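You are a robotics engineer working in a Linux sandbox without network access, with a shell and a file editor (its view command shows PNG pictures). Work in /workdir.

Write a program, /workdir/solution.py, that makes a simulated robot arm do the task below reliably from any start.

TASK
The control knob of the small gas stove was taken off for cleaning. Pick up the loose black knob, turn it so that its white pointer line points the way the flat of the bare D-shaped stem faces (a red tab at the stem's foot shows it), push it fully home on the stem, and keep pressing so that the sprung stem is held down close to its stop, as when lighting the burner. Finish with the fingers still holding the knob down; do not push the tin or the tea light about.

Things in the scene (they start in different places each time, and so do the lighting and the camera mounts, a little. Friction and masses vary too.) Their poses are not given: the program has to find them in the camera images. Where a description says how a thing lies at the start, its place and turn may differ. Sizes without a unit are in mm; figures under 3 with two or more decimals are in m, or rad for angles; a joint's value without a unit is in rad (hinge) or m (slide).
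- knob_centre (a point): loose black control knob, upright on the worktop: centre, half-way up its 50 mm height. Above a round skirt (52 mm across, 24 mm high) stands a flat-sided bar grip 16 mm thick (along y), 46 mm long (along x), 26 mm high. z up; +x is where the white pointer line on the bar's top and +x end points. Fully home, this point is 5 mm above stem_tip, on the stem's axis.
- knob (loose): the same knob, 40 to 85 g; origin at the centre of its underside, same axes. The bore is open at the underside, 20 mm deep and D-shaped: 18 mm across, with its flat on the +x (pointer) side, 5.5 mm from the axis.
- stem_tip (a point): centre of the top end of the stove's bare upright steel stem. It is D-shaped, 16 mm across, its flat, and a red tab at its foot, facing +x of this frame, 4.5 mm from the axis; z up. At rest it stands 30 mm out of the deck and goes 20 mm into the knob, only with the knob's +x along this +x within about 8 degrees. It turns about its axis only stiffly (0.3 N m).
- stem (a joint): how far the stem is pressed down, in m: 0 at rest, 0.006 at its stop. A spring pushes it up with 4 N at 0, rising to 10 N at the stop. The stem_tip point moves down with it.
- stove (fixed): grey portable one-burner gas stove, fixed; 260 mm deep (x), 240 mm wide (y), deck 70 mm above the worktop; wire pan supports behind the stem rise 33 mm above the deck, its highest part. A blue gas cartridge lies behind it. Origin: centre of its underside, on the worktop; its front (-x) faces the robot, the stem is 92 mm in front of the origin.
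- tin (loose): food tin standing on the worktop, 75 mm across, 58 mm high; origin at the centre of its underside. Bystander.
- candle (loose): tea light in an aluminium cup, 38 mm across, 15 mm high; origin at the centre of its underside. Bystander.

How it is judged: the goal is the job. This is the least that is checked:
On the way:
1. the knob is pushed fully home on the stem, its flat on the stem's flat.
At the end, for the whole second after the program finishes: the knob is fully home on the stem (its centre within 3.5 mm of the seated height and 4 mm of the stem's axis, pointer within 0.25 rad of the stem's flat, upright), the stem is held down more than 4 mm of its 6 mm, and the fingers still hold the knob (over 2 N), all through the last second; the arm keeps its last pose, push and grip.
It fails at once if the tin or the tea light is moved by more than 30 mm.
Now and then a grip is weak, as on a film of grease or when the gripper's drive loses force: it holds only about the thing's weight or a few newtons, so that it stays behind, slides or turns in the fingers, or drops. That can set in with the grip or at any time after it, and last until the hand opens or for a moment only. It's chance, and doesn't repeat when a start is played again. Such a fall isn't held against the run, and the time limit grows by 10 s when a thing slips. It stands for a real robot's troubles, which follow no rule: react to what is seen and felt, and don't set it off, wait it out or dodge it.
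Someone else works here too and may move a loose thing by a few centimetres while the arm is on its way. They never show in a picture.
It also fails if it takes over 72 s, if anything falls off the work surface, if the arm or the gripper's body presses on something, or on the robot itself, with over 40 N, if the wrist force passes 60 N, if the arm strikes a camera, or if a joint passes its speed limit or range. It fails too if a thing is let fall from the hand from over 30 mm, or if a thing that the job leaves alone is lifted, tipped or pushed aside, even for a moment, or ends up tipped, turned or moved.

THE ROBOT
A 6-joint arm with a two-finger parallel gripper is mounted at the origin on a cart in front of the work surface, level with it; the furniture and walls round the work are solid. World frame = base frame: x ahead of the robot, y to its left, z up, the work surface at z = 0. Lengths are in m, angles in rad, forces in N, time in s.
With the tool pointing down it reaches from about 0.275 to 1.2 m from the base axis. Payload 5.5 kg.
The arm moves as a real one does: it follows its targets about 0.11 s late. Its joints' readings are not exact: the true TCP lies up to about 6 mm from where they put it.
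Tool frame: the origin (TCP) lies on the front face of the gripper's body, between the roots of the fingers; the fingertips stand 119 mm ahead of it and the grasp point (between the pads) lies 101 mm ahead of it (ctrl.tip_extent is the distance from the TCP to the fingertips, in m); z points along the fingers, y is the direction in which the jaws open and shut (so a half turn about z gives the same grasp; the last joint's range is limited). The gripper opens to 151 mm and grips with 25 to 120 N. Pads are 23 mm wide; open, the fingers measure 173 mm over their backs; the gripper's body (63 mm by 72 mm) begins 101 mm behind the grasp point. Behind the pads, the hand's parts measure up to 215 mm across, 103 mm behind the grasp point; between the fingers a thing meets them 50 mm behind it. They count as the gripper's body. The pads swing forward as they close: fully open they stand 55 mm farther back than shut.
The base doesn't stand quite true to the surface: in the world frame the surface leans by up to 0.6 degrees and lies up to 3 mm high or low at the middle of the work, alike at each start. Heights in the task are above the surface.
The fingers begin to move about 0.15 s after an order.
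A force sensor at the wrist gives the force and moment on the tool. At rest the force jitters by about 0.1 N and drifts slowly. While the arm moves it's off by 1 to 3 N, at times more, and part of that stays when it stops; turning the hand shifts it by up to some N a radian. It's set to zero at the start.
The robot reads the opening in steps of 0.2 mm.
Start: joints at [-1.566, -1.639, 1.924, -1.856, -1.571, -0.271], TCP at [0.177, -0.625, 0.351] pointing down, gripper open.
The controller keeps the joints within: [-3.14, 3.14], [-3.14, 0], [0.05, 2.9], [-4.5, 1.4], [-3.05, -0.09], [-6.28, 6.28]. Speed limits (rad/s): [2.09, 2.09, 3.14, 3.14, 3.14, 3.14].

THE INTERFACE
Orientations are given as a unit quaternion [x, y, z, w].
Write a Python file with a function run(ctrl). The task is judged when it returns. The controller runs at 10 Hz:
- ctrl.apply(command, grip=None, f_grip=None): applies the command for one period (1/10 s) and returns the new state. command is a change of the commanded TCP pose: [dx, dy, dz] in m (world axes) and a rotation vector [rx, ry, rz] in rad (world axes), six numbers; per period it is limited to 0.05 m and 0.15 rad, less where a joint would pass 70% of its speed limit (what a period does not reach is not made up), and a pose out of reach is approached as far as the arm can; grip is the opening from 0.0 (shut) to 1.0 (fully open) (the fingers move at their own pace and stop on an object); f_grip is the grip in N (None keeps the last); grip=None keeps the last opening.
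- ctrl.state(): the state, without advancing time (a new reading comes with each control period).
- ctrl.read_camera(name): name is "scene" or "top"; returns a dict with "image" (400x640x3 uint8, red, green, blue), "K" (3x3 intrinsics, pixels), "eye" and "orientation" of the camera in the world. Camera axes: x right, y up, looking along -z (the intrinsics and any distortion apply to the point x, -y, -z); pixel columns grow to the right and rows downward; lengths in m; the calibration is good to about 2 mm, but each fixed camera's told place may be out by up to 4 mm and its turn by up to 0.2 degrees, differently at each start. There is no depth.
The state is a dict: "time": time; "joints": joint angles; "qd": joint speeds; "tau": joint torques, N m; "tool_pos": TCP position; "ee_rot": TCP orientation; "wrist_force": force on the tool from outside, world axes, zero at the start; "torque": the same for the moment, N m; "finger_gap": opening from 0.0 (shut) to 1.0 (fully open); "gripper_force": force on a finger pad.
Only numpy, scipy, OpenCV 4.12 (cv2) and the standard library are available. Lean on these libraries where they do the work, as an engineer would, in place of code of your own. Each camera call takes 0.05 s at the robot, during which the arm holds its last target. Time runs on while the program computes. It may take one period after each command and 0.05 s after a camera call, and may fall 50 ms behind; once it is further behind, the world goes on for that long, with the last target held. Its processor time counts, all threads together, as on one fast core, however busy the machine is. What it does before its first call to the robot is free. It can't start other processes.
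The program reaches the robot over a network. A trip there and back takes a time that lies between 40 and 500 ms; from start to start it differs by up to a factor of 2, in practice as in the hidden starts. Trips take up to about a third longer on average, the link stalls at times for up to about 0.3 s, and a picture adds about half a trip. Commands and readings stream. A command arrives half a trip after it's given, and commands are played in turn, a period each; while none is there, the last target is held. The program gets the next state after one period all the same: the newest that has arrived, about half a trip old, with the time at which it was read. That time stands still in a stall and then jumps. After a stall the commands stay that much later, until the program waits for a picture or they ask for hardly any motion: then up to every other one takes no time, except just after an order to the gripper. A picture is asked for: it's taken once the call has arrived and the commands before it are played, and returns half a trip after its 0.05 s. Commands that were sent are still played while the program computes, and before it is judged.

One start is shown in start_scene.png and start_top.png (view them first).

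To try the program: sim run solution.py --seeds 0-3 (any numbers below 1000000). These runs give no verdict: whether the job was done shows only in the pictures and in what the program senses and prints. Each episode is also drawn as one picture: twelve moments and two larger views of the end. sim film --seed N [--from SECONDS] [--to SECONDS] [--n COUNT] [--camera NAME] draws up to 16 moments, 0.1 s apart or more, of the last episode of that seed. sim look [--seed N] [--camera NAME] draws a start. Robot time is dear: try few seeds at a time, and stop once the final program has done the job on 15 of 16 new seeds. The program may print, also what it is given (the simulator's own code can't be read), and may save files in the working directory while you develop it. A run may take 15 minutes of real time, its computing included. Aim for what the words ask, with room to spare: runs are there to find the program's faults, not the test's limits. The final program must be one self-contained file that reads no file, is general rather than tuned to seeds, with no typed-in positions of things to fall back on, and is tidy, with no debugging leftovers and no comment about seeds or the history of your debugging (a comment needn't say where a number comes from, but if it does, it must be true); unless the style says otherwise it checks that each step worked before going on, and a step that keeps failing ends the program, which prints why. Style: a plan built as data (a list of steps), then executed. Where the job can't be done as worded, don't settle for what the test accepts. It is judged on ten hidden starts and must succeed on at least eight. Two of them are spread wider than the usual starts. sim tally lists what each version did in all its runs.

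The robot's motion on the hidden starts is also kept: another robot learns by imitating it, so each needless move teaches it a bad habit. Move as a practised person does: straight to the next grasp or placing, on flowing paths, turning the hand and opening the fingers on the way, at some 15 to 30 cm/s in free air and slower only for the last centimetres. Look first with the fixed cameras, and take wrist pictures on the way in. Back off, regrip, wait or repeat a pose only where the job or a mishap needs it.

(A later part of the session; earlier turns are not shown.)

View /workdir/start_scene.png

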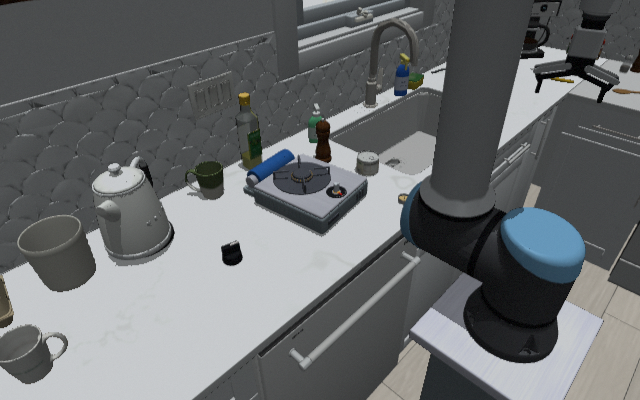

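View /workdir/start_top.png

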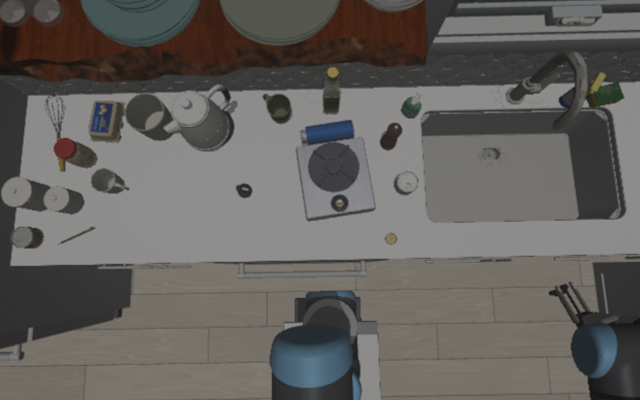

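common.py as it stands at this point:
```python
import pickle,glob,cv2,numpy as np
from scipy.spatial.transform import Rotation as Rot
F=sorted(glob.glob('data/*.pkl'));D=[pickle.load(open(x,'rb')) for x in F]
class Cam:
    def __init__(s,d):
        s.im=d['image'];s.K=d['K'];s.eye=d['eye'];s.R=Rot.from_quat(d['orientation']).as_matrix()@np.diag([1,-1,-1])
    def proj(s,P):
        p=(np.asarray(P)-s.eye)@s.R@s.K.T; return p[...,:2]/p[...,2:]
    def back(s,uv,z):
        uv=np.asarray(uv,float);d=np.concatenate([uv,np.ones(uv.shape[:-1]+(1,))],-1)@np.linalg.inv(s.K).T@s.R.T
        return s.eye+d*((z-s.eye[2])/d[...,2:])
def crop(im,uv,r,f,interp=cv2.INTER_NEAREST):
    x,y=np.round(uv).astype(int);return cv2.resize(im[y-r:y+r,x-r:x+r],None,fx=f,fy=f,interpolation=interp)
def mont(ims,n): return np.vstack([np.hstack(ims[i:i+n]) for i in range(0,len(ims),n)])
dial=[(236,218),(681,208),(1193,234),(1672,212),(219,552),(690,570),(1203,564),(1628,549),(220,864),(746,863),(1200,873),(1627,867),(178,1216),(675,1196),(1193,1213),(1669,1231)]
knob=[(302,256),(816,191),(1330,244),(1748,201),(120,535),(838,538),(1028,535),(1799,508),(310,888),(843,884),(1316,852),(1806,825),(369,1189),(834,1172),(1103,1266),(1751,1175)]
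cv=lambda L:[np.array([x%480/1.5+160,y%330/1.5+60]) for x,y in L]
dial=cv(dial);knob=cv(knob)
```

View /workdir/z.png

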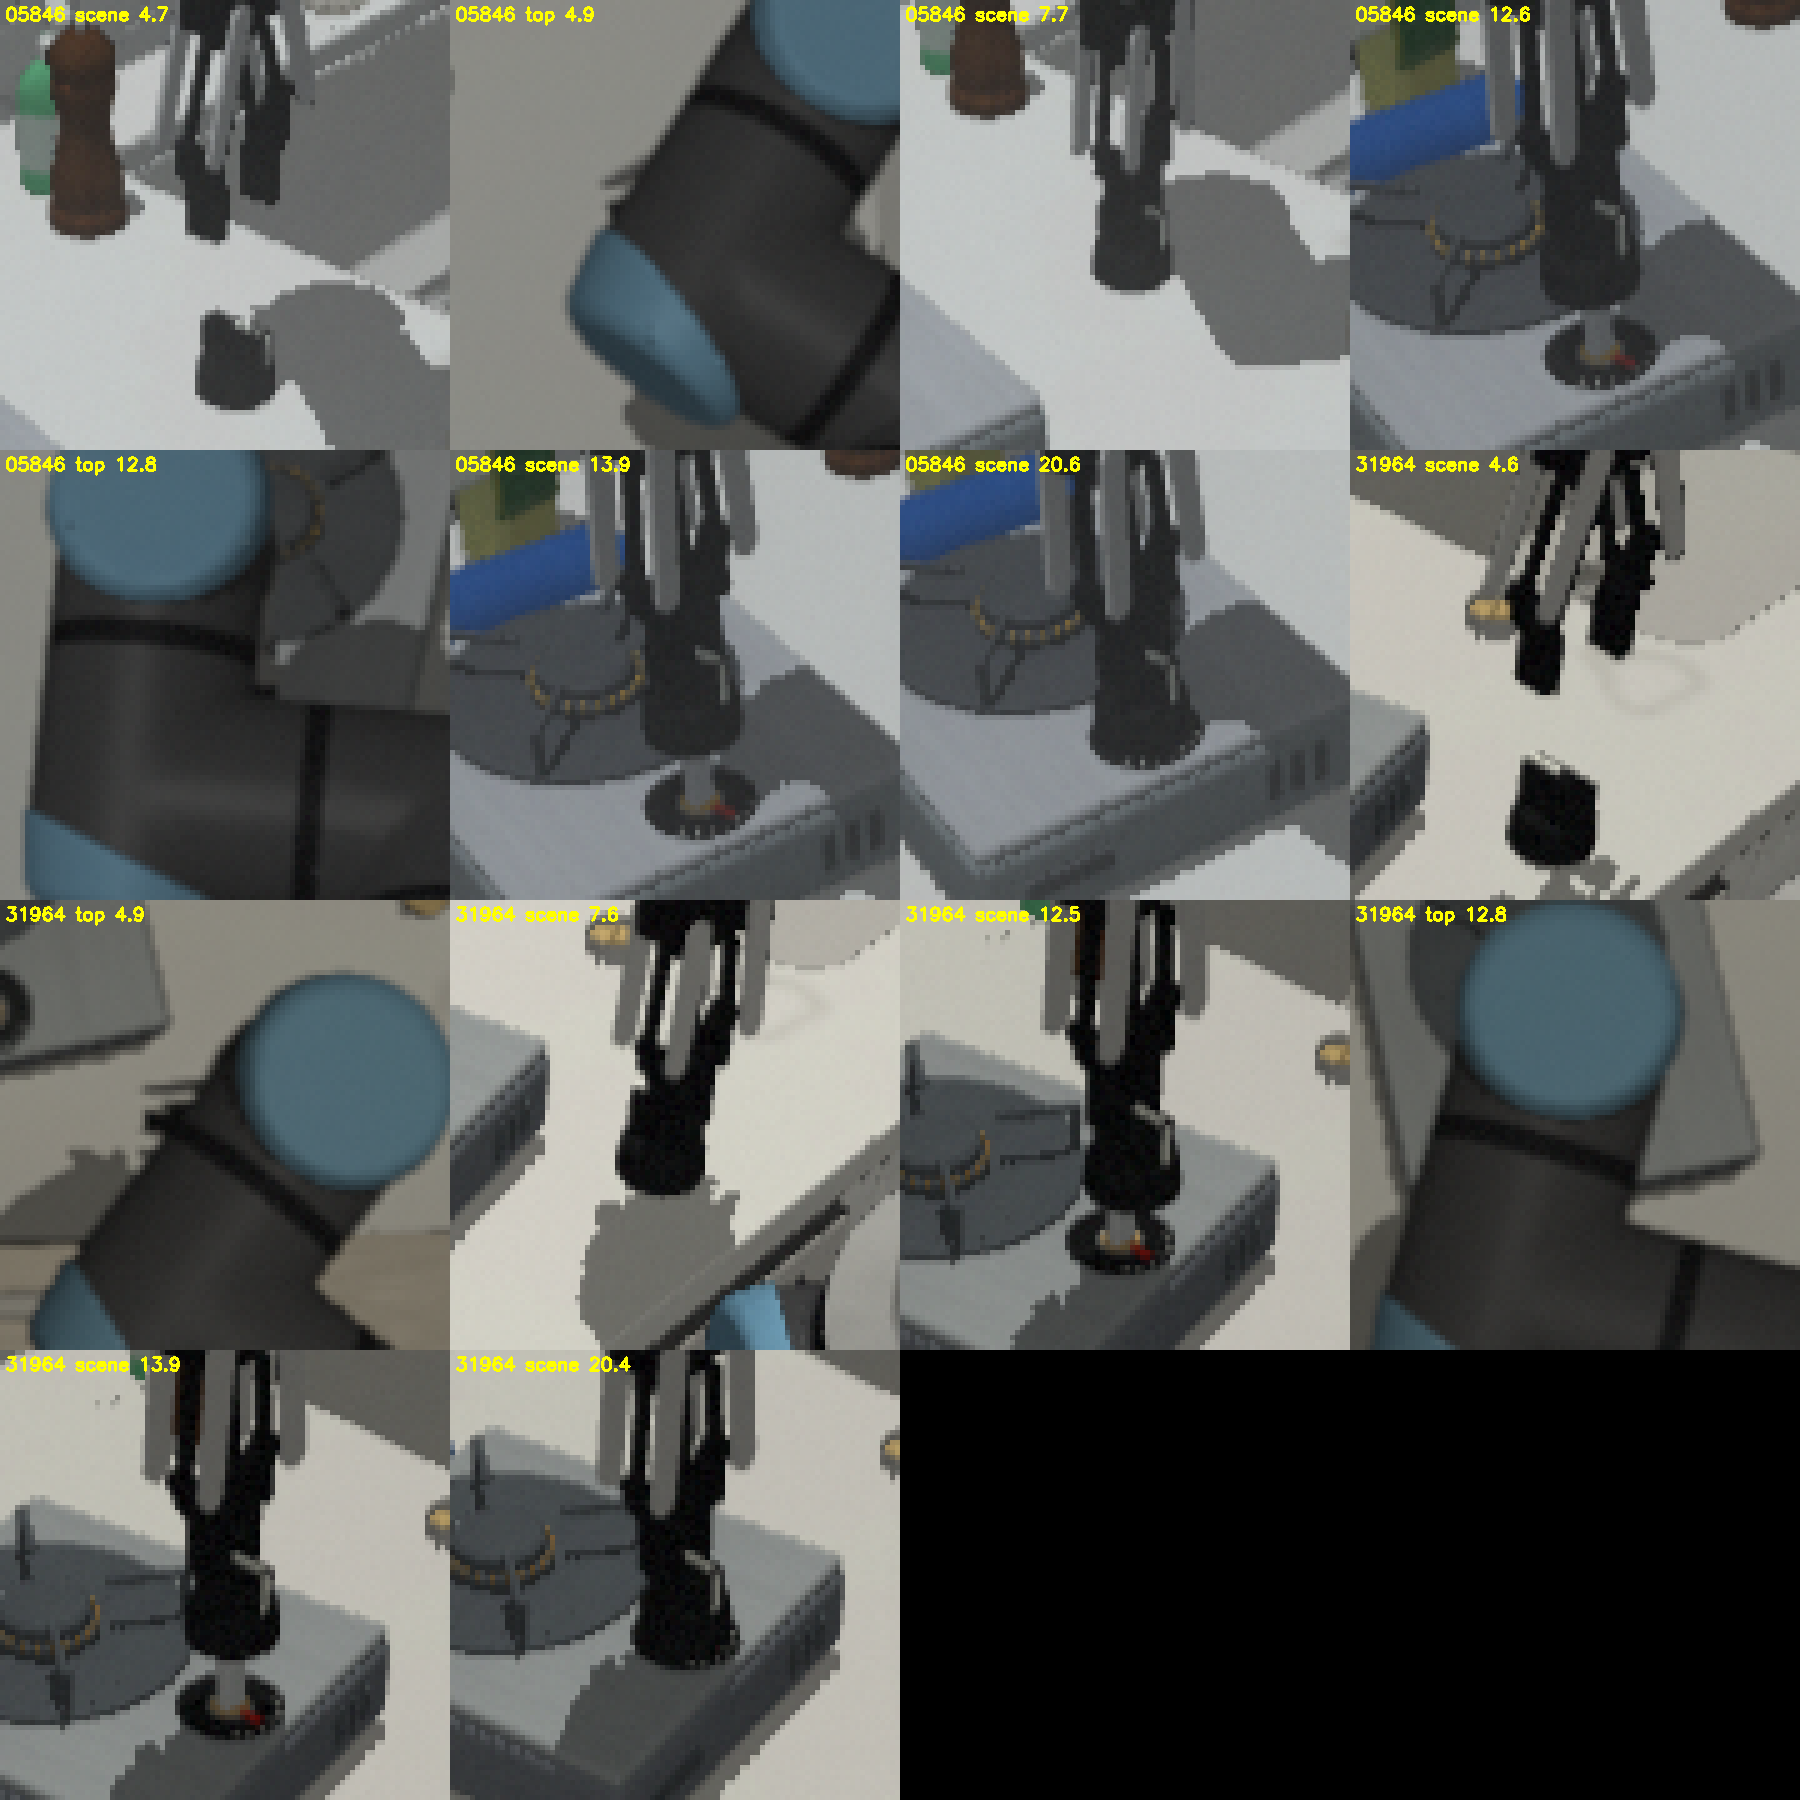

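```bash
cd /workdir; cat > solution.py <<'E'
"""Put the loose control knob back on the gas stove's stem and hold it pressed down.

The fixed cameras give the knob, the stem and the way each points.  The bore has only 1 mm of
play, far less than the errors of arm and cameras, so the held knob is measured against the stem
in one scene picture, where those errors cancel.  The rest is done by feel.

The job is the list PLAN at the end of this file; REMEDIES says what is done after each mishap.
"""
from collections import Counter, namedtuple

import cv2
import numpy as np
from scipy.ndimage import map_coordinates
from scipy.optimize import least_squares
from scipy.spatial.transform import Rotation

# The things (m, N).  Heights are above the worktop.
SKIRT_R, SKIRT_TOP_R, SKIRT_H, KNOB_H = 0.026, 0.024, 0.024, 0.050
DECK_Z, TAB_Z, TIP_Z, SEAT_Z = 0.070, 0.072, 0.100, 0.080
STOVE_X, STOVE_Y = (-0.038, 0.222), (-0.120, 0.120)     # the deck, from the stem
DIAL_R = 0.030                                          # black disc round the stem's foot
BURNER_R, BURNER_X = 0.088, 0.127                       # dark burner plate, behind the stem
STEM_TRAVEL, PRELOAD, SPRING = 0.006, 4.0, 1000.0
WORK_X, WORK_Y = (0.30, 0.85), (-0.55, 0.65)            # the part of the worktop searched

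# The robot and how it moves.
DT, MAX_GAP, ARM_STIFFNESS = 0.1, 0.151, 18000.0
SPEED, TURN_RATE, ACCEL, RAMP, CORNER = 0.28, 1.15, 0.6, 0.6, 0.09
CREEP, SLIDE = 0.018, 0.005                             # speeds on to and across the stem
YAW_RANGE = (-5.5, 5.0)                                 # keeps the last joint in its range
OPEN_GAP, BAR_GAP = 0.048, (0.007, 0.016)               # readings; the bar reads about 11 mm
GRIP_FORCE, FIRM_GRIP = 60.0, 15.0
TOUCH_FORCE, PRESS_FORCE, BUMP_FORCE = 2.5, 13.0, 12.0
GRIP_Z = 0.032                                          # fingertips above the knob's underside
HOVER_Z, CLEAR_Z = 0.125, 0.20
MAX_TRIES = 3

UP = np.array([0.0, 0.0, 1.0])
Pose = namedtuple("Pose", "pos yaw")


class Mishap(Exception):
    """A step did not work; `kind` names the remedy."""

    def __init__(self, kind, why):
        super().__init__(why)
        self.kind = kind


# ---------------------------------------------------------------------------------- geometry

def heading(angle):
    return np.stack([np.cos(angle), np.sin(angle), np.zeros_like(angle)], -1)


def bearing(vector):
    return np.arctan2(vector[1], vector[0])


def wrap(angle, period=2 * np.pi):
    return (angle + period / 2) % period - period / 2


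def at_height(point, z):
    return np.array([point[0], point[1], z])


def box(xs, ys, zs):
    return np.array([[x, y, z] for x in xs for y in ys for z in zs])


def placed(points, pose):
    return points @ np.array([heading(pose.yaw), heading(pose.yaw + np.pi / 2), UP]) + pose.pos


CIRCLE = heading(np.arange(48) * np.pi / 24)

# The knob as it is drawn: convex solids, their sizes fitted to pictures of it.
SKIRT = np.r_[0.0254 * CIRCLE[::2], 0.0232 * CIRCLE[::2] + SKIRT_H * UP]
BAR = box((-0.022, 0.022), (-0.007, 0.007), (SKIRT_H, 0.0487))
POINTER_TOP = box((0.0, 0.0215), (-0.0028, 0.0028), (0.0487, 0.051))
POINTER_END = box((0.022,), (-0.0014, 0.0014), (0.026, 0.0487))


# ------------------------------------------------------------------------------------ vision

class View:
    """One calibrated picture."""

    def __init__(self, shot):
        self.rgb = shot["image"].astype(np.float32)
        self.grey = cv2.transform(self.rgb, np.full((1, 3), 1 / 3))
        self.K, self.eye = np.asarray(shot["K"]), np.asarray(shot["eye"])
        self.R = Rotation.from_quat(shot["orientation"]).as_matrix() * [1, -1, -1]

    def project(self, points):
        p = (points - self.eye) @ self.R @ self.K.T
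        return p[..., :2] / p[..., 2:]

    def lift(self, uv, z):
        """The point at height z that is seen at pixel uv."""
        ray = self.R @ np.linalg.solve(self.K, np.r_[uv, 1.0])
        return self.eye + ray * (z - self.eye[2]) / ray[2]

    def along_ray(self, point, z):
        return self.lift(self.project(point), z)

    def sample(self, uv):
        return map_coordinates(self.grey, [uv[..., 1], uv[..., 0]], order=1, mode="nearest")

    def plan(self, xs, ys, z, res):
        """A grid on the level plane at height z, and the colours seen there."""
        x, y = np.meshgrid(np.arange(*xs, res), np.arange(*ys, res), indexing="ij")
        grid = np.stack([x, y, np.full_like(x, z)], -1)
        uv = self.project(grid).astype(np.float32)
        return grid, cv2.remap(self.rgb, uv, None, cv2.INTER_LINEAR, borderMode=cv2.BORDER_REPLICATE)

    def paint(self, corner, size, solids, fine=6):
        """Convex solids, each with its shade, drawn into a square window of the picture."""
        canvas = np.zeros((size * fine, size * fine), np.uint8)
        for points, shade in solids:
            uv = np.round(((self.project(points) - corner + 0.5) * fine - 0.5) * 16).astype(np.int32)
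            cv2.fillConvexPoly(canvas, cv2.convexHull(uv), shade, cv2.LINE_8, 4)
        small = cv2.resize(canvas, (size, size), interpolation=cv2.INTER_AREA)
        return cv2.GaussianBlur(small.astype(np.float32) / 255, (5, 5), 0.55)


def ring_mean(image, inner, outer, res):
    n = int(outer / res)
    r = res * np.hypot(*np.mgrid[-n:n + 1, -n:n + 1])
    ring = ((r >= inner) & (r < outer)).astype(np.float32)
    return cv2.filter2D(image, -1, ring / ring.sum())


def backdrop(grey, width):
    """The picture with every dark thing narrower than `width` pixels painted out."""
    n = int(width) | 1
    return cv2.morphologyEx(grey, cv2.MORPH_CLOSE, cv2.getStructuringElement(cv2.MORPH_ELLIPSE, (n, n)))


def peaks(score, count, apart):
    """Row and column of the highest separate peaks."""
    rows, cols = np.nonzero(score >= cv2.dilate(score, np.ones((apart, apart), np.uint8)))
    return [(rows[i], cols[i]) for i in np.argsort(-score[rows, cols])[:count]]


def redness(rgb):
    return rgb[..., 0] - rgb[..., 1] - np.maximum(rgb[..., 1] - rgb[..., 2], 0)


def edge_offsets(view, uv, normals, reach):
    """How far out along each normal dark turns to light (pixels), and where that is clear."""
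    t = np.linspace(-reach, reach, 25)
    profile = view.sample(uv[:, None] + t[:, None] * normals[:, None])
    dark, light = np.median(profile[:, :8].min(1)), profile[:, -5:].mean(1)
    half = (dark + light) / 2
    inside = profile < half[:, None]
    last = np.minimum(len(t) - 1 - np.argmax(inside[:, ::-1], 1), len(t) - 2)
    a, b = (profile[np.arange(len(uv)), last + k] for k in (0, 1))
    clear = inside.any(1) & (b > a) & (light - dark > 10)
    return t[last] + (t[1] - t[0]) * (half - a) / np.maximum(b - a, 1e-3), clear


def fit_outline(view, outline, centre, reaches):
    """Shift a dark thing's outline (points, tangents) on to its edges, at a fixed height.

    Returns the centre and the share of the outline that lies on an edge."""
    points, tangents = outline
    for reach in reaches:
        uv = view.project(centre + points)
        along = view.project(centre + points + 1e-3 * tangents) - uv
        normals = along[:, ::-1] * [1, -1] / np.linalg.norm(along, axis=1, keepdims=True)
        normals *= np.sign(np.sum(normals * (uv - uv.mean(0)), 1, keepdims=True))
        offsets, clear = edge_offsets(view, uv, normals, reach)
        if clear.sum() < 10:
            return centre, 0.0
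        # Unknowns: the shift, and a small swelling that stands for blur.
        A = np.r_[np.c_[normals, np.ones(len(uv))][clear], [[0, 0, 1.0]]]
        b = np.r_[offsets[clear], 0]
        fit = least_squares(lambda p: A @ p - b, np.zeros(3), lambda p: A.copy(),
                            loss="cauchy", f_scale=0.1 * reach)
        centre = view.lift(view.project(centre) + fit.x[:2], centre[2])
    return centre, np.sum(np.abs(fit.fun[:-1]) < 0.4) / len(uv)


def disc_outline(radius):
    return radius * CIRCLE, np.cross(UP, CIRCLE)


def skirt_outline(view, centre):
    """The near rim of the upright knob's underside and the two flanks of its skirt."""
    facing = bearing(view.eye - centre)
    rim = heading(facing + np.linspace(-1.45, 1.45, 40))
    flank = np.repeat(heading(facing + np.array([-1, 1]) * np.pi / 2), 8, 0)
    slope = UP + flank * (SKIRT_TOP_R - SKIRT_R) / SKIRT_H
    rise = np.tile(np.linspace(0.003, 0.016, 8), 2)[:, None]
    return np.r_[SKIRT_R * rim, SKIRT_R * flank + rise * slope], np.r_[np.cross(UP, rim), slope]


def find_dial(top):
    """The black ring with a bright middle and a red mark, roughly."""
    res = 0.003
    grid, rgb = top.plan(WORK_X, WORK_Y, DECK_Z, res)
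    shade = np.log(rgb.mean(2) + 10)
    light = np.minimum(ring_mean(shade, 0.032, 0.038, res), ring_mean(shade, 0, 0.009, res))
    red = np.clip(cv2.dilate(redness(rgb), np.ones((15, 15), np.uint8)) / 20, 0, 1)
    return grid[peaks((light - ring_mean(shade, 0.016, 0.027, res)) * red, 1, 15)[0]]


def find_stove_yaw(top, dial):
    """The direction from the stem to the burner plate."""
    angles = np.radians(np.arange(-60, 60, 0.5))
    centres = dial + BURNER_X * heading(angles)
    inner, outer = (top.sample(top.project(centres[:, None] + (BURNER_R + d) * CIRCLE)).mean(1)
                    for d in (-0.004, 0.004))
    return angles[np.argmax(outer - inner)]


def find_tab(view, dial):
    """The direction of the red tab from the stem, and how much red is seen."""
    span = np.array([-DIAL_R, DIAL_R])
    grid, rgb = view.plan(dial[0] + span, dial[1] + span, TAB_Z, 0.0007)
    offset = (grid - dial)[..., :2]
    radius = np.linalg.norm(offset, axis=-1)
    weight = np.maximum(redness(rgb) - 18, 0) * (radius > 0.013) * (radius < 0.028)
    return bearing(np.tensordot(weight, offset, 2)), weight.sum()


def dark_spots(top):
    """Pixels of the likeliest knob-sized, dark, colourless things."""
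    res = 0.004
    grid, rgb = top.plan(WORK_X, WORK_Y, SKIRT_H, res)
    shade = np.log(rgb.mean(2) + 10)
    depth = backdrop(shade, 0.075 / res) - shade
    tint = np.ptp(rgb, axis=2) / (rgb.mean(2) + 10)
    score = ring_mean(depth - tint, 0, 0.024, res) - ring_mean(depth, 0.033, 0.045, res)
    return [top.project(grid[i]) for i in peaks(score, 4, 15)]


def draw_knob(view, corner, size, pose):
    solids = [(SKIRT, 255), (BAR, 255), (POINTER_TOP, 0)]
    if (view.eye - pose.pos) @ heading(pose.yaw) > 0.022:
        solids.append((POINTER_END, 100))
    return view.paint(corner, size, [(placed(points, pose), shade) for points, shade in solids])


def match_knob(view, guess, reach, hidden=(), candidates=1):
    """The upright knob within `reach` of `guess`, found by drawing it over the picture.

    `hidden` lists solids that stand before it.  Returns its pose and the misfit (0 at best)."""
    middle = guess + KNOB_H / 2 * UP
    scale = view.K[0, 0] / ((middle - view.eye) @ view.R[:, 2])
    size, margin = int(0.09 * scale), int(reach * scale) + 1
    whole = size + 2 * margin
    corner = np.round(view.project(middle) - whole / 2)
    grey = cv2.getRectSubPix(view.grey, (whole, whole), tuple(corner + (whole - 1) / 2))
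    behind = backdrop(grey, 0.07 * scale)
    shown = view.paint(corner, whole, [(solid, 255) for solid in hidden], fine=1) < 0.05
    depth = np.log((behind + 10) / (grey + 10)) * shown
    yaws = np.arange(16) * np.pi / 8
    drawn = [draw_knob(view, corner + margin, size, Pose(guess, yaw)) for yaw in yaws]
    likeness = np.max([cv2.matchTemplate(depth, d, cv2.TM_CCOEFF) / d.std() for d in drawn], 0)

    def refine(row, col):
        window = np.s_[row:row + size, col:col + size]
        origin, seen = corner + [col, row], shown[window]
        pos = view.lift(view.project(guess) + [col - margin, row - margin], guess[2])
        body = (np.mean(drawn, 0) > 0.8) & seen
        if body.sum() < 15:
            return Pose(pos, 0.0), np.inf
        black = np.percentile(grey[window][body], 40)
        darkness = np.clip((behind - grey)[window] / np.maximum(behind[window] - black, 20), 0, 1)
        darkness = np.clip(1.5 * darkness - 0.4, 0, 1)          # shadows count for little
        near = seen & (cv2.dilate(np.max(drawn, 0), np.ones((3, 3), np.uint8)) > 0.3)

        def fit_from(yaw):
            def pose(p):
                return Pose(pos + [0.001 * p[0], 0.001 * p[1], 0], yaw + 0.05 * p[2])

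            def errors(p):
                return (draw_knob(view, origin, size, pose(p)) - darkness)[near]

            def slopes(p):
                return np.stack([errors(p + e / 2) - errors(p - e / 2) for e in np.eye(3)], 1)

            fit = least_squares(errors, np.zeros(3), slopes, loss="soft_l1", f_scale=0.3, max_nfev=6)
            return pose(fit.x), np.sum(fit.fun ** 2) / np.sum((fit.fun + darkness[near]) ** 2)

        best = yaws[np.argmin([np.sum((d - darkness)[near] ** 2) for d in drawn])]
        return min(fit_from(best), fit_from(best + np.pi), key=lambda found: found[1])

    return min((refine(*peak) for peak in peaks(likeness, candidates, 9)), key=lambda found: found[1])


# ------------------------------------------------------------------------------------ motion

def rounded_path(points):
    """A densely sampled line through the points, with its corners rounded."""
    t = np.linspace(0, 1, 30)[:, None]
    path = [points[0]]
    for i in range(1, len(points) - 1):
        ends = []
        for j in (i - 1, i + 1):
            leg = points[j] - points[i]
            most = 1.0 if j in (0, len(points) - 1) else 0.5
            ends.append(points[i] + leg * min(most, CORNER / max(np.linalg.norm(leg), 1e-9)))
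        path.extend((1 - t) ** 2 * ends[0] + 2 * t * (1 - t) * points[i] + t ** 2 * ends[1])
    return np.array(path + [points[-1]])


def progress(length, turn, end_speed):
    """The share of a move that is done after each period: ease in, cruise, ease out."""
    cruise = max(length / SPEED, abs(turn) / TURN_RATE)
    ramp = np.clip(np.sqrt(length / ACCEL) + 0.1, min(cruise, RAMP), RAMP)
    periods = int(np.ceil((max(cruise, ramp) + ramp) / DT))
    t = (np.arange(periods) + 0.5) * DT
    rise = np.sin(np.pi / 2 * np.minimum(t / ramp, 1)) ** 2
    floor = min(end_speed * DT * np.sum(rise * rise[::-1]) / max(length, 1e-6), 1)
    speed = rise * (floor + (1 - floor) * rise[::-1])
    return np.cumsum(speed) / speed.sum()


class Arm:
    """The hand, pointing down.  Positions are those of the shut fingertips."""

    def __init__(self, ctrl):
        self.ctrl, self.state = ctrl, ctrl.state()
        self.target, self.yaw = self.pos, bearing(Rotation.from_quat(self.state["ee_rot"]).apply([1, 0, 0]))
        self.tare()

    @property
    def pos(self):
        return self.state["tool_pos"] - self.ctrl.tip_extent * UP

    @property
    def force(self):
        return self.state["wrist_force"] - self.zero

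    @property
    def gap(self):
        return self.state["finger_gap"] * MAX_GAP

    @property
    def firm(self):
        return self.state["gripper_force"] > FIRM_GRIP

    def tare(self):
        self.zero = np.array(self.state["wrist_force"])

    def look(self, camera):
        shot = self.ctrl.read_camera(camera)
        self.state = self.ctrl.state()
        return View(shot)

    def step(self, target=None, yaw=None, gap=None):
        target = self.target if target is None else target
        yaw = self.yaw if yaw is None else yaw
        self.state = self.ctrl.apply(np.r_[target - self.target, 0, 0, yaw - self.yaw],
                                     grip=None if gap is None else gap / MAX_GAP, f_grip=GRIP_FORCE)
        self.target, self.yaw = target, yaw

    def wait(self, done, seconds):
        for _ in range(round(seconds / DT)):
            if done():
                return True
            self.step()
        return done()

    def glide(self, points, yaw=None, gap=None, watch=None, end_speed=0.0):
        """One flowing move by way of the points, turning and setting the fingers meanwhile."""
        path = rounded_path([self.target, *points])
        run = np.r_[0, np.cumsum(np.linalg.norm(np.diff(path, axis=0), axis=1))]
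        first, turn = self.yaw, 0.0 if yaw is None else yaw - self.yaw
        for share in progress(run[-1], turn, end_speed):
            self.step(np.array([np.interp(share * run[-1], run, axis) for axis in path.T]),
                      first + share * turn, gap)
            gap = None
            if watch:
                watch()

    def nearest_yaw(self, yaw, period):
        options = self.yaw + wrap(yaw - self.yaw, period) + period * np.array([0, -1, 1])
        return next(option for option in options if YAW_RANGE[0] < option < YAW_RANGE[1])


# --------------------------------------------------------------------------------- the steps

class Job:
    """What is known so far, and the steps that use and add to it."""

    def __init__(self, ctrl):
        self.arm = Arm(ctrl)
        self.stem = None        # foot of the stem, and the way its flat faces
        self.stove = None       # the same point, and the way the stove stands
        self.scene_dial = None  # the same point as the scene camera has it
        self.tab_red = None     # how much red the scene camera sees on the bare stem
        self.knob = None        # where the knob stands, or stood, and the way it points
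        self.pointer = None     # the held knob's yaw less the hand's
        self.hang = None        # how far the held knob's underside is below the fingertips
        self.sight = None       # the scene picture's ray to the held knob, and the hand's place then

    # Looking.

    def find_stem(self):
        scene, self.top = self.arm.look("scene"), self.arm.look("top")
        dial, top_share = fit_outline(self.top, disc_outline(DIAL_R), find_dial(self.top), (2.5, 2))
        self.scene_dial, share = fit_outline(scene, disc_outline(DIAL_R), dial, (7, 4, 2, 2))
        top_flat, top_red = find_tab(self.top, dial)
        flat, self.tab_red = find_tab(scene, self.scene_dial)
        if min(top_share, share) < 0.5 or min(top_red, self.tab_red) == 0 or abs(wrap(flat - top_flat)) > 0.25:
            raise Mishap("no stem", "the stem and its red tab are not seen clearly")
        self.stem = Pose(dial, top_flat + wrap(flat - top_flat) / 2)
        self.stove = Pose(dial, find_stove_yaw(self.top, dial))

    def over_stove(self, point):
        x, y, _ = Rotation.from_euler("z", -self.stove.yaw).apply(point - self.stove.pos)
        return STOVE_X[0] < x < STOVE_X[1] and STOVE_Y[0] < y < STOVE_Y[1]

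    def find_knob(self):
        found = []
        for uv in dark_spots(self.top):
            on_deck = self.top.lift(uv, DECK_Z + SKIRT_H)
            if not self.over_stove(on_deck):
                guess = at_height(self.top.lift(uv, SKIRT_H), 0.0)
            elif np.linalg.norm((on_deck - self.stem.pos)[:2]) > SKIRT_R:
                guess = at_height(on_deck, DECK_Z)
            else:
                continue
            found.append(match_knob(self.top, guess, 0.012))
            if found[-1][1] < 0.05:
                break
        self.knob, misfit = min(found, key=lambda match: match[1], default=(None, np.inf))
        if misfit > 0.15:
            raise Mishap("no knob", "no upright knob is seen")

    def look_down(self):
        self.top = self.arm.look("top")

    def confirm_knob(self):
        """From just above it, see whether the knob still stands where it was seen."""
        scene = self.arm.look("scene")
        shift = self.scene_dial - self.stem.pos
        hidden = [self.arm.target + shift + box((-0.04, 0.04), (-0.04, 0.04), (0.005, 0.2))]
        deck = placed(box(STOVE_X, STOVE_Y, (-DECK_Z, 0.0)), self.stove) + shift
        if self.knob.pos[2] < DECK_Z and (self.knob.pos - deck.mean(0)) @ (deck.mean(0) - scene.eye) > 0:
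            hidden.append(deck)
        seen, misfit = match_knob(scene, self.knob.pos + shift, 0.07, hidden, candidates=2)
        if misfit > 0.2:
            raise Mishap("no knob", "the knob is not seen below the hand")
        turned = wrap(seen.yaw - self.knob.yaw, np.pi)
        if np.linalg.norm(seen.pos - shift - self.knob.pos) < 0.008 and abs(turned) < 0.35:
            self.knob = Pose(self.knob.pos, self.knob.yaw + turned / 2)
        else:
            self.knob = Pose(seen.pos - shift, self.knob.yaw + turned)

    # Fetching the knob.

    def hover_over_knob(self):
        return at_height(self.knob.pos, max(HOVER_Z, self.knob.pos[2] + KNOB_H + 0.06))

    def reach(self):
        hover = self.hover_over_knob()
        self.arm.glide([at_height(hover, max(hover[2], min(self.arm.target[2], CLEAR_Z) - 0.02)), hover],
                       self.arm.nearest_yaw(self.knob.yaw, np.pi), OPEN_GAP)

    def grasp(self):
        arm = self.arm
        arm.tare()

        def no_bump():
            if arm.force[2] > BUMP_FORCE:
                raise Mishap("missed", "the fingers met something on the way down")

        yaw = arm.nearest_yaw(self.knob.yaw, np.pi)
        over = self.knob.pos + (KNOB_H + 0.035) * UP
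        if np.linalg.norm((over - arm.target)[:2]) > 0.01 or abs(yaw - arm.yaw) > 0.2:
            arm.glide([over], yaw, end_speed=0.05)
        arm.glide([self.knob.pos + GRIP_Z * UP], yaw, watch=no_bump)
        self.close()
        self.pointer = np.pi * np.round((self.knob.yaw - arm.yaw) / np.pi)
        self.hang = arm.pos[2] - self.knob.pos[2]

    def close(self):
        arm = self.arm
        arm.step(gap=0.0)
        arm.wait(lambda: arm.firm and arm.gap < BAR_GAP[1], 1.5)
        if not BAR_GAP[0] < arm.gap < BAR_GAP[1]:
            raise Mishap("missed", "the fingers did not close on the bar")
        if not arm.firm:
            raise Mishap("weak", "the grip is weak")

    def still_held(self):
        if self.arm.gap < BAR_GAP[0]:
            raise Mishap("lost", "the knob slipped out of the fingers")

    def carry(self):
        arm = self.arm
        z = HOVER_Z + self.hang
        arm.glide([at_height(arm.target, z), at_height(self.stem.pos, z)],
                  arm.nearest_yaw(self.stem.yaw - self.pointer, 2 * np.pi), watch=self.still_held)

    # Putting it on.

    @property
    def knob_z(self):
        return self.arm.pos[2] - self.hang

    def sight_knob(self):
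        """Measure the held knob against the stem."""
        arm = self.arm
        arm.step()
        arm.step()
        scene = arm.look("scene")
        self.still_held()
        arm.tare()
        guess = at_height(self.scene_dial + arm.pos - self.stem.pos, self.knob_z)
        outline = skirt_outline(scene, guess)
        # Start the fit where the outline has most dark inside it and light outside.
        shifts = box(np.arange(-0.03, 0.031, 0.003), np.arange(-0.03, 0.031, 0.003), (0.0,))
        inner, outer = (np.log(scene.sample(scene.project(guess + shifts[:, None] + outline[0] * k)) + 10)
                        for k in (0.85, 1.15))
        start = guess + shifts[np.argmax(np.minimum(outer - inner, 0.3).mean(1) - inner.std(1))]
        centre, share = fit_outline(scene, outline, start, (3, 2, 2))
        if share < 0.5:
            raise Mishap("askew", "the held knob is not seen upright above the stem")
        self.sight = scene, centre, arm.pos

    def aim(self):
        """Where the hand must be for the bore to lie on the stem's axis."""
        scene, centre, hand = self.sight
        return hand + self.scene_dial - scene.along_ray(centre, hand[2] - self.hang)

    def line_up(self):
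        aim = self.aim()
        self.arm.glide([at_height(aim, self.arm.target[2] - 0.004), at_height(aim, TIP_Z + 0.005 + self.hang)],
                       watch=self.still_held, end_speed=CREEP)

    def stem_depth(self):
        return np.clip((self.arm.force[2] - PRELOAD) / SPRING, 0, STEM_TRAVEL)

    def push(self):
        """One period downward, never further past the last reading than the spring can give."""
        arm = self.arm
        limit = arm.pos[2] - 0.8 * (STEM_TRAVEL - self.stem_depth()) - PRESS_FORCE / ARM_STIFFNESS
        step = np.clip(limit - arm.target[2], -CREEP * DT, 0.0)
        arm.step(arm.target + step * UP)
        self.still_held()
        if self.knob_z < SEAT_Z - STEM_TRAVEL - 0.022:
            raise Mishap("askew", "the stem is not felt under the knob")

    def meet_stem(self):
        """Go down until the spring is felt; returns the knob's height where that began."""
        felt = 0
        for _ in range(80):
            self.push()
            felt = felt + 1 if self.arm.force[2] > PRELOAD + 0.5 else 0
            if felt == 2:
                return self.knob_z + self.stem_depth()
        raise Mishap("askew", "the knob does not go down")

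    def feel_for_bore(self):
        """Slide over the sprung stem's tip, to the aim and in a spiral round it, until it jumps in."""
        arm = self.arm
        angle = np.arange(0, 5 * np.pi, 0.05)
        spiral = at_height(self.aim(), TIP_Z - 0.003 + self.hang) + (0.00022 * angle)[:, None] * heading(angle)
        path = np.r_[[arm.target], spiral]
        run = np.r_[0, np.cumsum(np.linalg.norm(np.diff(path, axis=0), axis=1))]
        for s in np.arange(0, run[-1], SLIDE * DT):
            arm.step(np.array([np.interp(s, run, axis) for axis in path.T]))
            self.still_held()
            if arm.force[2] < TOUCH_FORCE:
                arm.step(at_height(arm.pos, arm.target[2]))
                return
        raise Mishap("off aim", "the bore does not find the stem")

    def insert(self):
        met = self.meet_stem()
        if met > TIP_Z - 0.005:
            self.hang += met - TIP_Z
            if abs(met - TIP_Z) > 0.003:
                raise Mishap("off aim", "the knob has slid in the fingers")
            self.feel_for_bore()
            met = self.meet_stem()
        if met > SEAT_Z + 0.003:
            raise Mishap("askew", "the knob sticks before it is home")

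    def press(self):
        """Press until the stem is felt at its stop, and stays there."""
        full = PRELOAD + SPRING * STEM_TRAVEL
        steady = 0
        for _ in range(60):
            self.push()
            steady = steady + 1 if self.arm.force[2] > full + 0.5 else 0
            if steady == 2:
                return
        raise Mishap("askew", "the stem does not reach its stop")

    def verify(self):
        arm = self.arm
        if find_tab(arm.look("scene"), self.scene_dial)[1] > 0.35 * self.tab_red:
            raise Mishap("askew", "the red tab still shows, so the knob is not home")
        self.still_held()
        if not arm.firm:
            raise Mishap("weak on stem", "the grip has gone weak")
        if arm.force[2] < PRELOAD + SPRING * STEM_TRAVEL - 0.5:
            raise Mishap("eased", "the push has eased")

    # Remedies.

    def let_go(self):
        self.arm.step(gap=OPEN_GAP)
        self.arm.wait(lambda: self.arm.gap > 0.6 * OPEN_GAP, 1.5)

    def rise(self):
        self.arm.glide([at_height(self.arm.target, max(self.arm.target[2], self.hover_over_knob()[2]))])

    def back_off(self):
        self.arm.glide([at_height(self.arm.target, HOVER_Z + self.hang)], watch=self.still_held)

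    def stand_clear(self):
        """Swing the arm out from under the top camera."""
        arm = self.arm
        aside = min(bearing(point) for point in (arm.target, self.stem.pos, self.knob.pos)) - 0.6
        arm.glide([at_height(arm.target, CLEAR_Z), at_height(0.55 * heading(max(aside, -1.3)), CLEAR_Z)], gap=OPEN_GAP)

    def regrip(self):
        self.let_go()
        self.close()

    def set_down(self):
        """Stand the knob where it was taken from, to be gripped afresh."""
        arm = self.arm
        z = HOVER_Z + self.hang
        arm.glide([at_height(arm.target, z), at_height(self.knob.pos, z), self.knob.pos + (self.hang + 0.012) * UP],
                  watch=self.still_held)
        arm.wait(lambda: False, 0.3)
        arm.tare()
        while arm.force[2] < TOUCH_FORCE and arm.target[2] > self.knob.pos[2] + SKIRT_H - 0.008:
            arm.step(at_height(arm.target, max(arm.target[2] - 0.0008, min(arm.pos[2] - 0.002, arm.target[2]))))
        self.knob = Pose(self.knob.pos, arm.yaw + self.pointer)
        self.let_go()


# ---------------------------------------------------------------------------------- the plan

PLAN = [Job.find_stem, Job.find_knob, Job.reach, Job.confirm_knob, Job.grasp, Job.carry,
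        Job.sight_knob, Job.line_up, Job.insert, Job.press, Job.verify]


def plan_from(step):
    return PLAN[PLAN.index(step):]


REMEDIES = {
    "no stem": PLAN,
    "no knob": [Job.stand_clear, Job.look_down, Job.find_knob, Job.reach, *plan_from(Job.grasp)],
    "missed": [Job.let_go, Job.rise, *plan_from(Job.confirm_knob)],
    "weak": [Job.let_go, *plan_from(Job.grasp)],
    "lost": [Job.stand_clear, Job.look_down, *plan_from(Job.find_knob)],
    "off aim": [Job.back_off, *plan_from(Job.sight_knob)],
    "askew": [Job.set_down, Job.rise, *plan_from(Job.confirm_knob)],
    "weak on stem": [Job.regrip, *plan_from(Job.press)],
    "eased": plan_from(Job.press),
}


def run(ctrl):
    cv2.setNumThreads(1)
    job, steps, failures = Job(ctrl), list(PLAN), Counter()
    while steps:
        step = steps.pop(0)
        try:
            step(job)
        except Mishap as mishap:
            failures[step] += 1
            print(f"{job.arm.state['time']:.1f} s, {step.__name__}: {mishap}")
            if failures[step] >= MAX_TRIES:
                print(f"Giving up: {step.__name__} failed {MAX_TRIES} times.")
                return
            steps = list(REMEDIES[mishap.kind])
    print(f"The knob is home and held down with {job.arm.force[2]:.1f} N.")
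E
cat > t4.py <<'E'
from common import *
from solution import *
import solution as S,time
cv2.setNumThreads(1)
np.set_printoptions(precision=1,suppress=True,linewidth=200)
class C:
    tip_extent=.1187
    def __init__(s,d):s.d=d
    def state(s):return s.d['s']
    def read_camera(s,n):return s.d[n][0]
mk=S.match_knob
def spy(*a,**k):
    r=mk(*a,**k);print('    ',r[0].pos*1e3,'%.0f %.3f'%(np.degrees(r[0].yaw)%360,r[1]));return r
S.match_knob=spy
for d in D:
    j=Job(C(d));t0=time.process_time();j.find_stem();t1=time.process_time();j.find_knob();t2=time.process_time()
    j.arm.target=j.hover_over_knob();k=j.knob
    j.knob=Pose(k.pos+np.r_[np.random.uniform(-.03,.03,2),0],k.yaw)
    try:j.confirm_knob()
    except Mishap as m:print(m)
    print('%.2f %.2f %.2f'%(t1-t0,t2-t1,time.process_time()-t2),np.degrees([j.stem.yaw,j.stove.yaw,j.knob.yaw-k.yaw]),(j.knob.pos-k.pos)*1e3,j.tab_red)
    print('   all:');[spy(j.top,at_height(j.top.lift(uv,.024),0),.012) for uv in dark_spots(j.top)[1:]]
E
OMP_NUM_THREADS=1 python3 t4.py
```

```text
     [ 426.6 -121.2    0. ] 359 0.031
     [ 427.6 -118.6    0. ] 354 0.011
0.03 0.03 0.03 [178.8  11.5  -4.8] [0.5 1.5 0. ] 13826.257
   all:
     [ 811.9 -262.3    0. ] 158 0.312
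     [519.   31.1   0. ] 200 0.361
     [824.6 615.3   0. ] 116 0.233
     [ 615.3 -184.     0. ] 186 0.052
     [ 840.3 -280.7    0. ] 315 0.274
     [831.9 609.8   0. ] 115 0.262
     [ 603.9 -181.     0. ] 190 0.017
0.02 0.05 0.03 [-171.8  -12.5    3.2] [-0.2  2.   0. ] 7456.5947
   all:
     [575.5 133.2   0. ] 182 0.368
     [ 840.3 -280.7    0. ] 315 0.274
     [831.9 609.8   0. ] 115 0.262
     [ 485.1 -281.2    0. ] 213 0.040
     [ 491.  -281.5    0. ] 219 0.016
0.02 0.03 0.03 [176.5 -11.    5.7] [ 2.6 -1.   0. ] 10416.853
   all:
     [ 820.  -266.8    0. ] 336 0.287
     [520.6  33.8   0. ] 160 0.419
     [823.4 608.2   0. ] 300 0.238
     [ 582.9 -117.2    0. ] 300 0.025
     [ 572.2 -110.3    0. ] 298 0.036
0.02 0.03 0.03 [-158.     7.    -1.8] [-1.   3.5  0. ] 15099.475
   all:
     [ 815.5 -258.9    0. ] 339 0.341
     [556.4  65.5   0. ] 239 0.319
     [834.9 611.5   0. ] 110 0.250
     [561.7 283.2   0. ] 131 0.033
     [553.9 285.6   0. ] 130 0.024
0.02 0.02 0.03 [159.1  -7.   -1.4] [ 0.4 -1.7  0. ] 12349.279
   all:
     [ 829.2 -270.1    0. ] 338 0.302
     [828.7 611.6   0. ] 117 0.243
     [519.1  52.8   0. ] 156 0.411
     [ 549.1 -274.4    0. ] 1 0.025
     [ 547.  -274.4    0. ] 359 0.024
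0.02 0.03 0.03 [171.3  -9.   -2.3] [-0.2 -1.   0. ] 7644.33
   all:
     [ 807.7 -202.3    0. ] 133 0.344
     [850. 212.   0.] 301 0.554
     [487.3  81.1   0. ] 201 0.400
     [565.6 438.5   0. ] 259 0.041
     [566.6 443.    0. ] 262 0.013
0.02 0.03 0.03 [154.9   2.    3.7] [-0.3  0.1  0. ] 10668.548
   all:
     [ 822.9 -224.6    0. ] 314 0.323
     [825.8 606.7   0. ] 299 0.247
     [497.1  22.8   0. ] 159 0.415
     [ 627.4 -243.4    0. ] 162 0.019
     [ 619.5 -242.4    0. ] 160 0.031
0.02 0.03 0.03 [173.3 -11.5  -2.1] [-2.6  2.   0. ] 12935.415
   all:
     [ 827.4 -258.2    0. ] 340 0.340
     [536.4 157.9   0. ] 180 0.362
     [826.5 615.7   0. ] 104 0.276
     [ 519.5 -144.9    0. ] 47 0.033
     [ 519.1 -148.9    0. ] 40 0.015
0.02 0.02 0.03 [161.9  -8.   -7.2] [ 1.2 -1.3  0. ] 9408.677
   all:
     [ 832.7 -229.5    0. ] 340 0.295
     [571.8  70.    0. ] 180 0.324
     [829.8 611.6   0. ] 113 0.253
     [ 520.4 -270.7    0. ] 283 0.019
     [ 522.6 -268.2    0. ] 286 0.021
0.02 0.02 0.03 [-149.3   -3.     2.7] [-0.3  0.6  0. ] 11463.787
   all:
     [ 833.4 -215.9    0. ] 156 0.334
     [567.2 -41.6   0. ] 136 0.323
     [827.6 610.8   0. ] 111 0.237
     [ 579.5 -236.     0. ] 296 0.018
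     [ 575.4 -236.6    0. ] 299 0.029
0.02 0.03 0.03 [145.8  -6.    1.5] [ 2.7 -4.2  0. ] 11590.102
   all:
     [ 816.3 -243.     0. ] 308 0.322
     [844.1  80.4   0. ] 90 0.454
     [537.1  38.4   0. ] 225 0.397
     [ 650.9 -276.1    0. ] 167 0.044
     [ 640.6 -263.6    0. ] 167 0.035
0.02 0.03 0.03 [176.  -10.5  -0.6] [0.1 4.7 0. ] 11456.385
   all:
     [ 807.4 -264.6    0. ] 342 0.245
     [564.1 153.5   0. ] 180 0.332
     [490.6 359.3   0. ] 115 0.282
     [ 580.  -288.5    0. ] 195 0.046
     [ 587.4 -291.     0. ] 194 0.018
0.02 0.02 0.03 [-147.7    7.    -1.1] [ 2.5 -3.5  0. ] 11122.268
   all:
     [ 831.6 -278.2    0. ] 315 0.330
     [527.6 166.    0. ] 206 0.354
     [828.1 607.8   0. ] 298 0.255
     [ 623.1 -249.3    0. ] 151 0.044
     [ 628.7 -248.1    0. ] 148 0.033
0.02 0.03 0.02 [144.3  -5.5  -2.8] [ 2.  -1.2  0. ] 13893.198
   all:
     [ 799.8 -241.6    0. ] 315 0.306
     [574.7 133.    0. ] 223 0.325
     [826.9 606.9   0. ] 116 0.256
     [416.9 249.5   0. ] 79 0.033
     [417.2 253.8   0. ] 79 0.032
0.02 0.03 0.03 [144.1 -12.5   0.4] [0.1 1.5 0. ] 7368.093
   all:
     [ 780.3 -262.2    0. ] 138 0.296
     [543.9  46.1   0. ] 157 0.363
     [821.9 608.    0. ] 108 0.276
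     [ 628.2 -136.     0. ] 254 0.040
     [ 629.  -136.2    0. ] 259 0.009
0.02 0.03 0.03 [-160.6    9.     5.3] [ 0.2 -0.7  0. ] 8196.924
   all:
     [850.  199.1   0. ] 284 0.494
     [ 838.3 -215.8    0. ] 345 0.239
     [502.2  61.1   0. ] 183 0.388
```

```bash
cd /workdir; sed -i 's/if found\[-1\]\[1\] < 0.05:/if found[-1][1] < 0.08:/' solution.py; cat > spy.py <<'E'

np.set_printoptions(precision=1,suppress=True,linewidth=200)
_mk=match_knob
def match_knob(*a,**k):
    r=_mk(*a,**k);print('  match',r[0].pos*1e3,'%.0f %.3f'%(np.degrees(r[0].yaw)%360,r[1]));return r
_fo=fit_outline
def fit_outline(*a):
    r=_fo(*a)
    if a[2][2]>.08: print('  outline',(r[0]-a[2])*1e3,'%.2f'%r[1])
    return r
_ms=Job.meet_stem
def _m(s):
    r=_ms(s);print('  met %.1f at %.1f s'%(r*1e3,s.arm.state['time']),'aim-stem',(s.aim()-s.stem.pos)[:2]*1e3,'knob-stem',(s.knob.pos-s.stem.pos)[:2]*1e3);return r
Job.meet_stem=_m
E
cat solution.py spy.py logwrap.py > dev.py; sim run dev.py --seeds 2-7
```

```text
seed 2: ran (14.82 s, 0.07 s of it while the program computed)
  peaks (forces smoothed over 0.04 s; joint_speed as a share of its limit): {'wrist_N': 15.67, 'joint_speed': 0.22}; upsets: ['knob was moved 19 mm at 3.1 s']
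  printed:
      match [ 650.8 -276.2    0. ] 167 0.045
      match [ 657.2 -272.7    0. ] 167 0.034
      outline [-1.9  1.6  0. ] 0.89
      met 79.1 at 12.4 s aim-stem [-1.1 -1.6] knob-stem [ 113.5 -429.5]
    The knob is home and held down with 15.8 N.
    log 83020
seed 3: ran (28.68 s, 0.07 s of it while the program computed)
  peaks (forces smoothed over 0.04 s; joint_speed as a share of its limit): {'wrist_N': 21.85, 'joint_speed': 0.37}; upsets: ['knob was moved 25 mm at 4.5 s']
  printed:
      match [565.5 438.5   0. ] 260 0.040
      match [553.6 464.3   0. ] 263 0.017
      outline [-0.7  1.2  0. ] 1.00
      met 97.3 at 12.9 s aim-stem [0.7 1.8] knob-stem [ 63.6 435.9]
    19.4 s, insert: the bore does not find the stem
      outline [-3.3  4.3 -0. ] 0.96
      met 103.2 at 22.0 s aim-stem [ 3.3 -1.3] knob-stem [ 63.6 435.9]
    22.0 s, insert: the knob has slid in the fingers
      outline [-3.1  0.8 -0. ] 1.00
      met 80.7 at 26.2 s aim-stem [0.1 2.2] knob-stem [ 63.6 435.9]
    The knob is home and held down with 13.1 N.
    log 94429
seed 4: ran (13.34 s, 0.06 s of it while the program computed)
  peaks (forces smoothed over 0.04 s; joint_speed as a share of its limit): {'wrist_N': 15.45, 'joint_speed': 0.38}
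  printed:
      match [ 485.3 -280.7    0. ] 214 0.038
      match [ 491.5 -282.2    0. ] 228 0.015
      outline [-0.6  2.5 -0. ] 0.95
      met 80.2 at 10.9 s aim-stem [ 6.6 -2.5] knob-stem [ -27.  -315.9]
    The knob is home and held down with 13.7 N.
    log 28095
seed 5: ran (13.98 s, 0.06 s of it while the program computed)
  peaks (forces smoothed over 0.04 s; joint_speed as a share of its limit): {'wrist_N': 14.67, 'joint_speed': 0.22}
  printed:
      match [ 623.2 -249.2    0. ] 152 0.045
      match [ 628.2 -247.5    0. ] 147 0.034
      outline [-5.1  3.7 -0. ] 0.96
      met 79.9 at 11.6 s aim-stem [-0.9  2.3] knob-stem [  59.4 -378.8]
    The knob is home and held down with 13.6 N.
    log 82437
seed 6: ran (13.57 s, 0.05 s of it while the program computed)
  peaks (forces smoothed over 0.04 s; joint_speed as a share of its limit): {'wrist_N': 15.87, 'joint_speed': 0.49}
  printed:
      match [ 520.4 -270.8    0. ] 286 0.018
      match [ 522.1 -267.4    0. ] 286 0.020
      outline [-3.8  3.5  0. ] 0.95
      met 80.3 at 10.9 s aim-stem [ 3.8 -0.5] knob-stem [ -36.3 -231.7]
    The knob is home and held down with 15.2 N.
    log 61014
seed 7: ran (14.59 s, 0.06 s of it while the program computed)
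  peaks (forces smoothed over 0.04 s; joint_speed as a share of its limit): {'wrist_N': 17.1, 'joint_speed': 0.34}
  printed:
      match [561.7 283.2   0. ] 131 0.032
      match [553.3 286.1   0. ] 130 0.031
      outline [-1.9  2.   0. ] 0.91
      met 80.0 at 12.3 s aim-stem [-1.1 -2. ] knob-stem [ 51.4 229.9]
    The knob is home and held down with 17.0 N.
    log 15245
seed 2 drawn, picture: /workdir/pics/film_24_2.png
seed 3 drawn, picture: /workdir/pics/film_24_3.png
seed 4 drawn, picture: /workdir/pics/film_24_4.png
seed 5 drawn, picture: /workdir/pics/film_24_5.png
seed 6 drawn, picture: /workdir/pics/film_24_6.png
seed 7 drawn, picture: /workdir/pics/film_24_7.png
6 run
```

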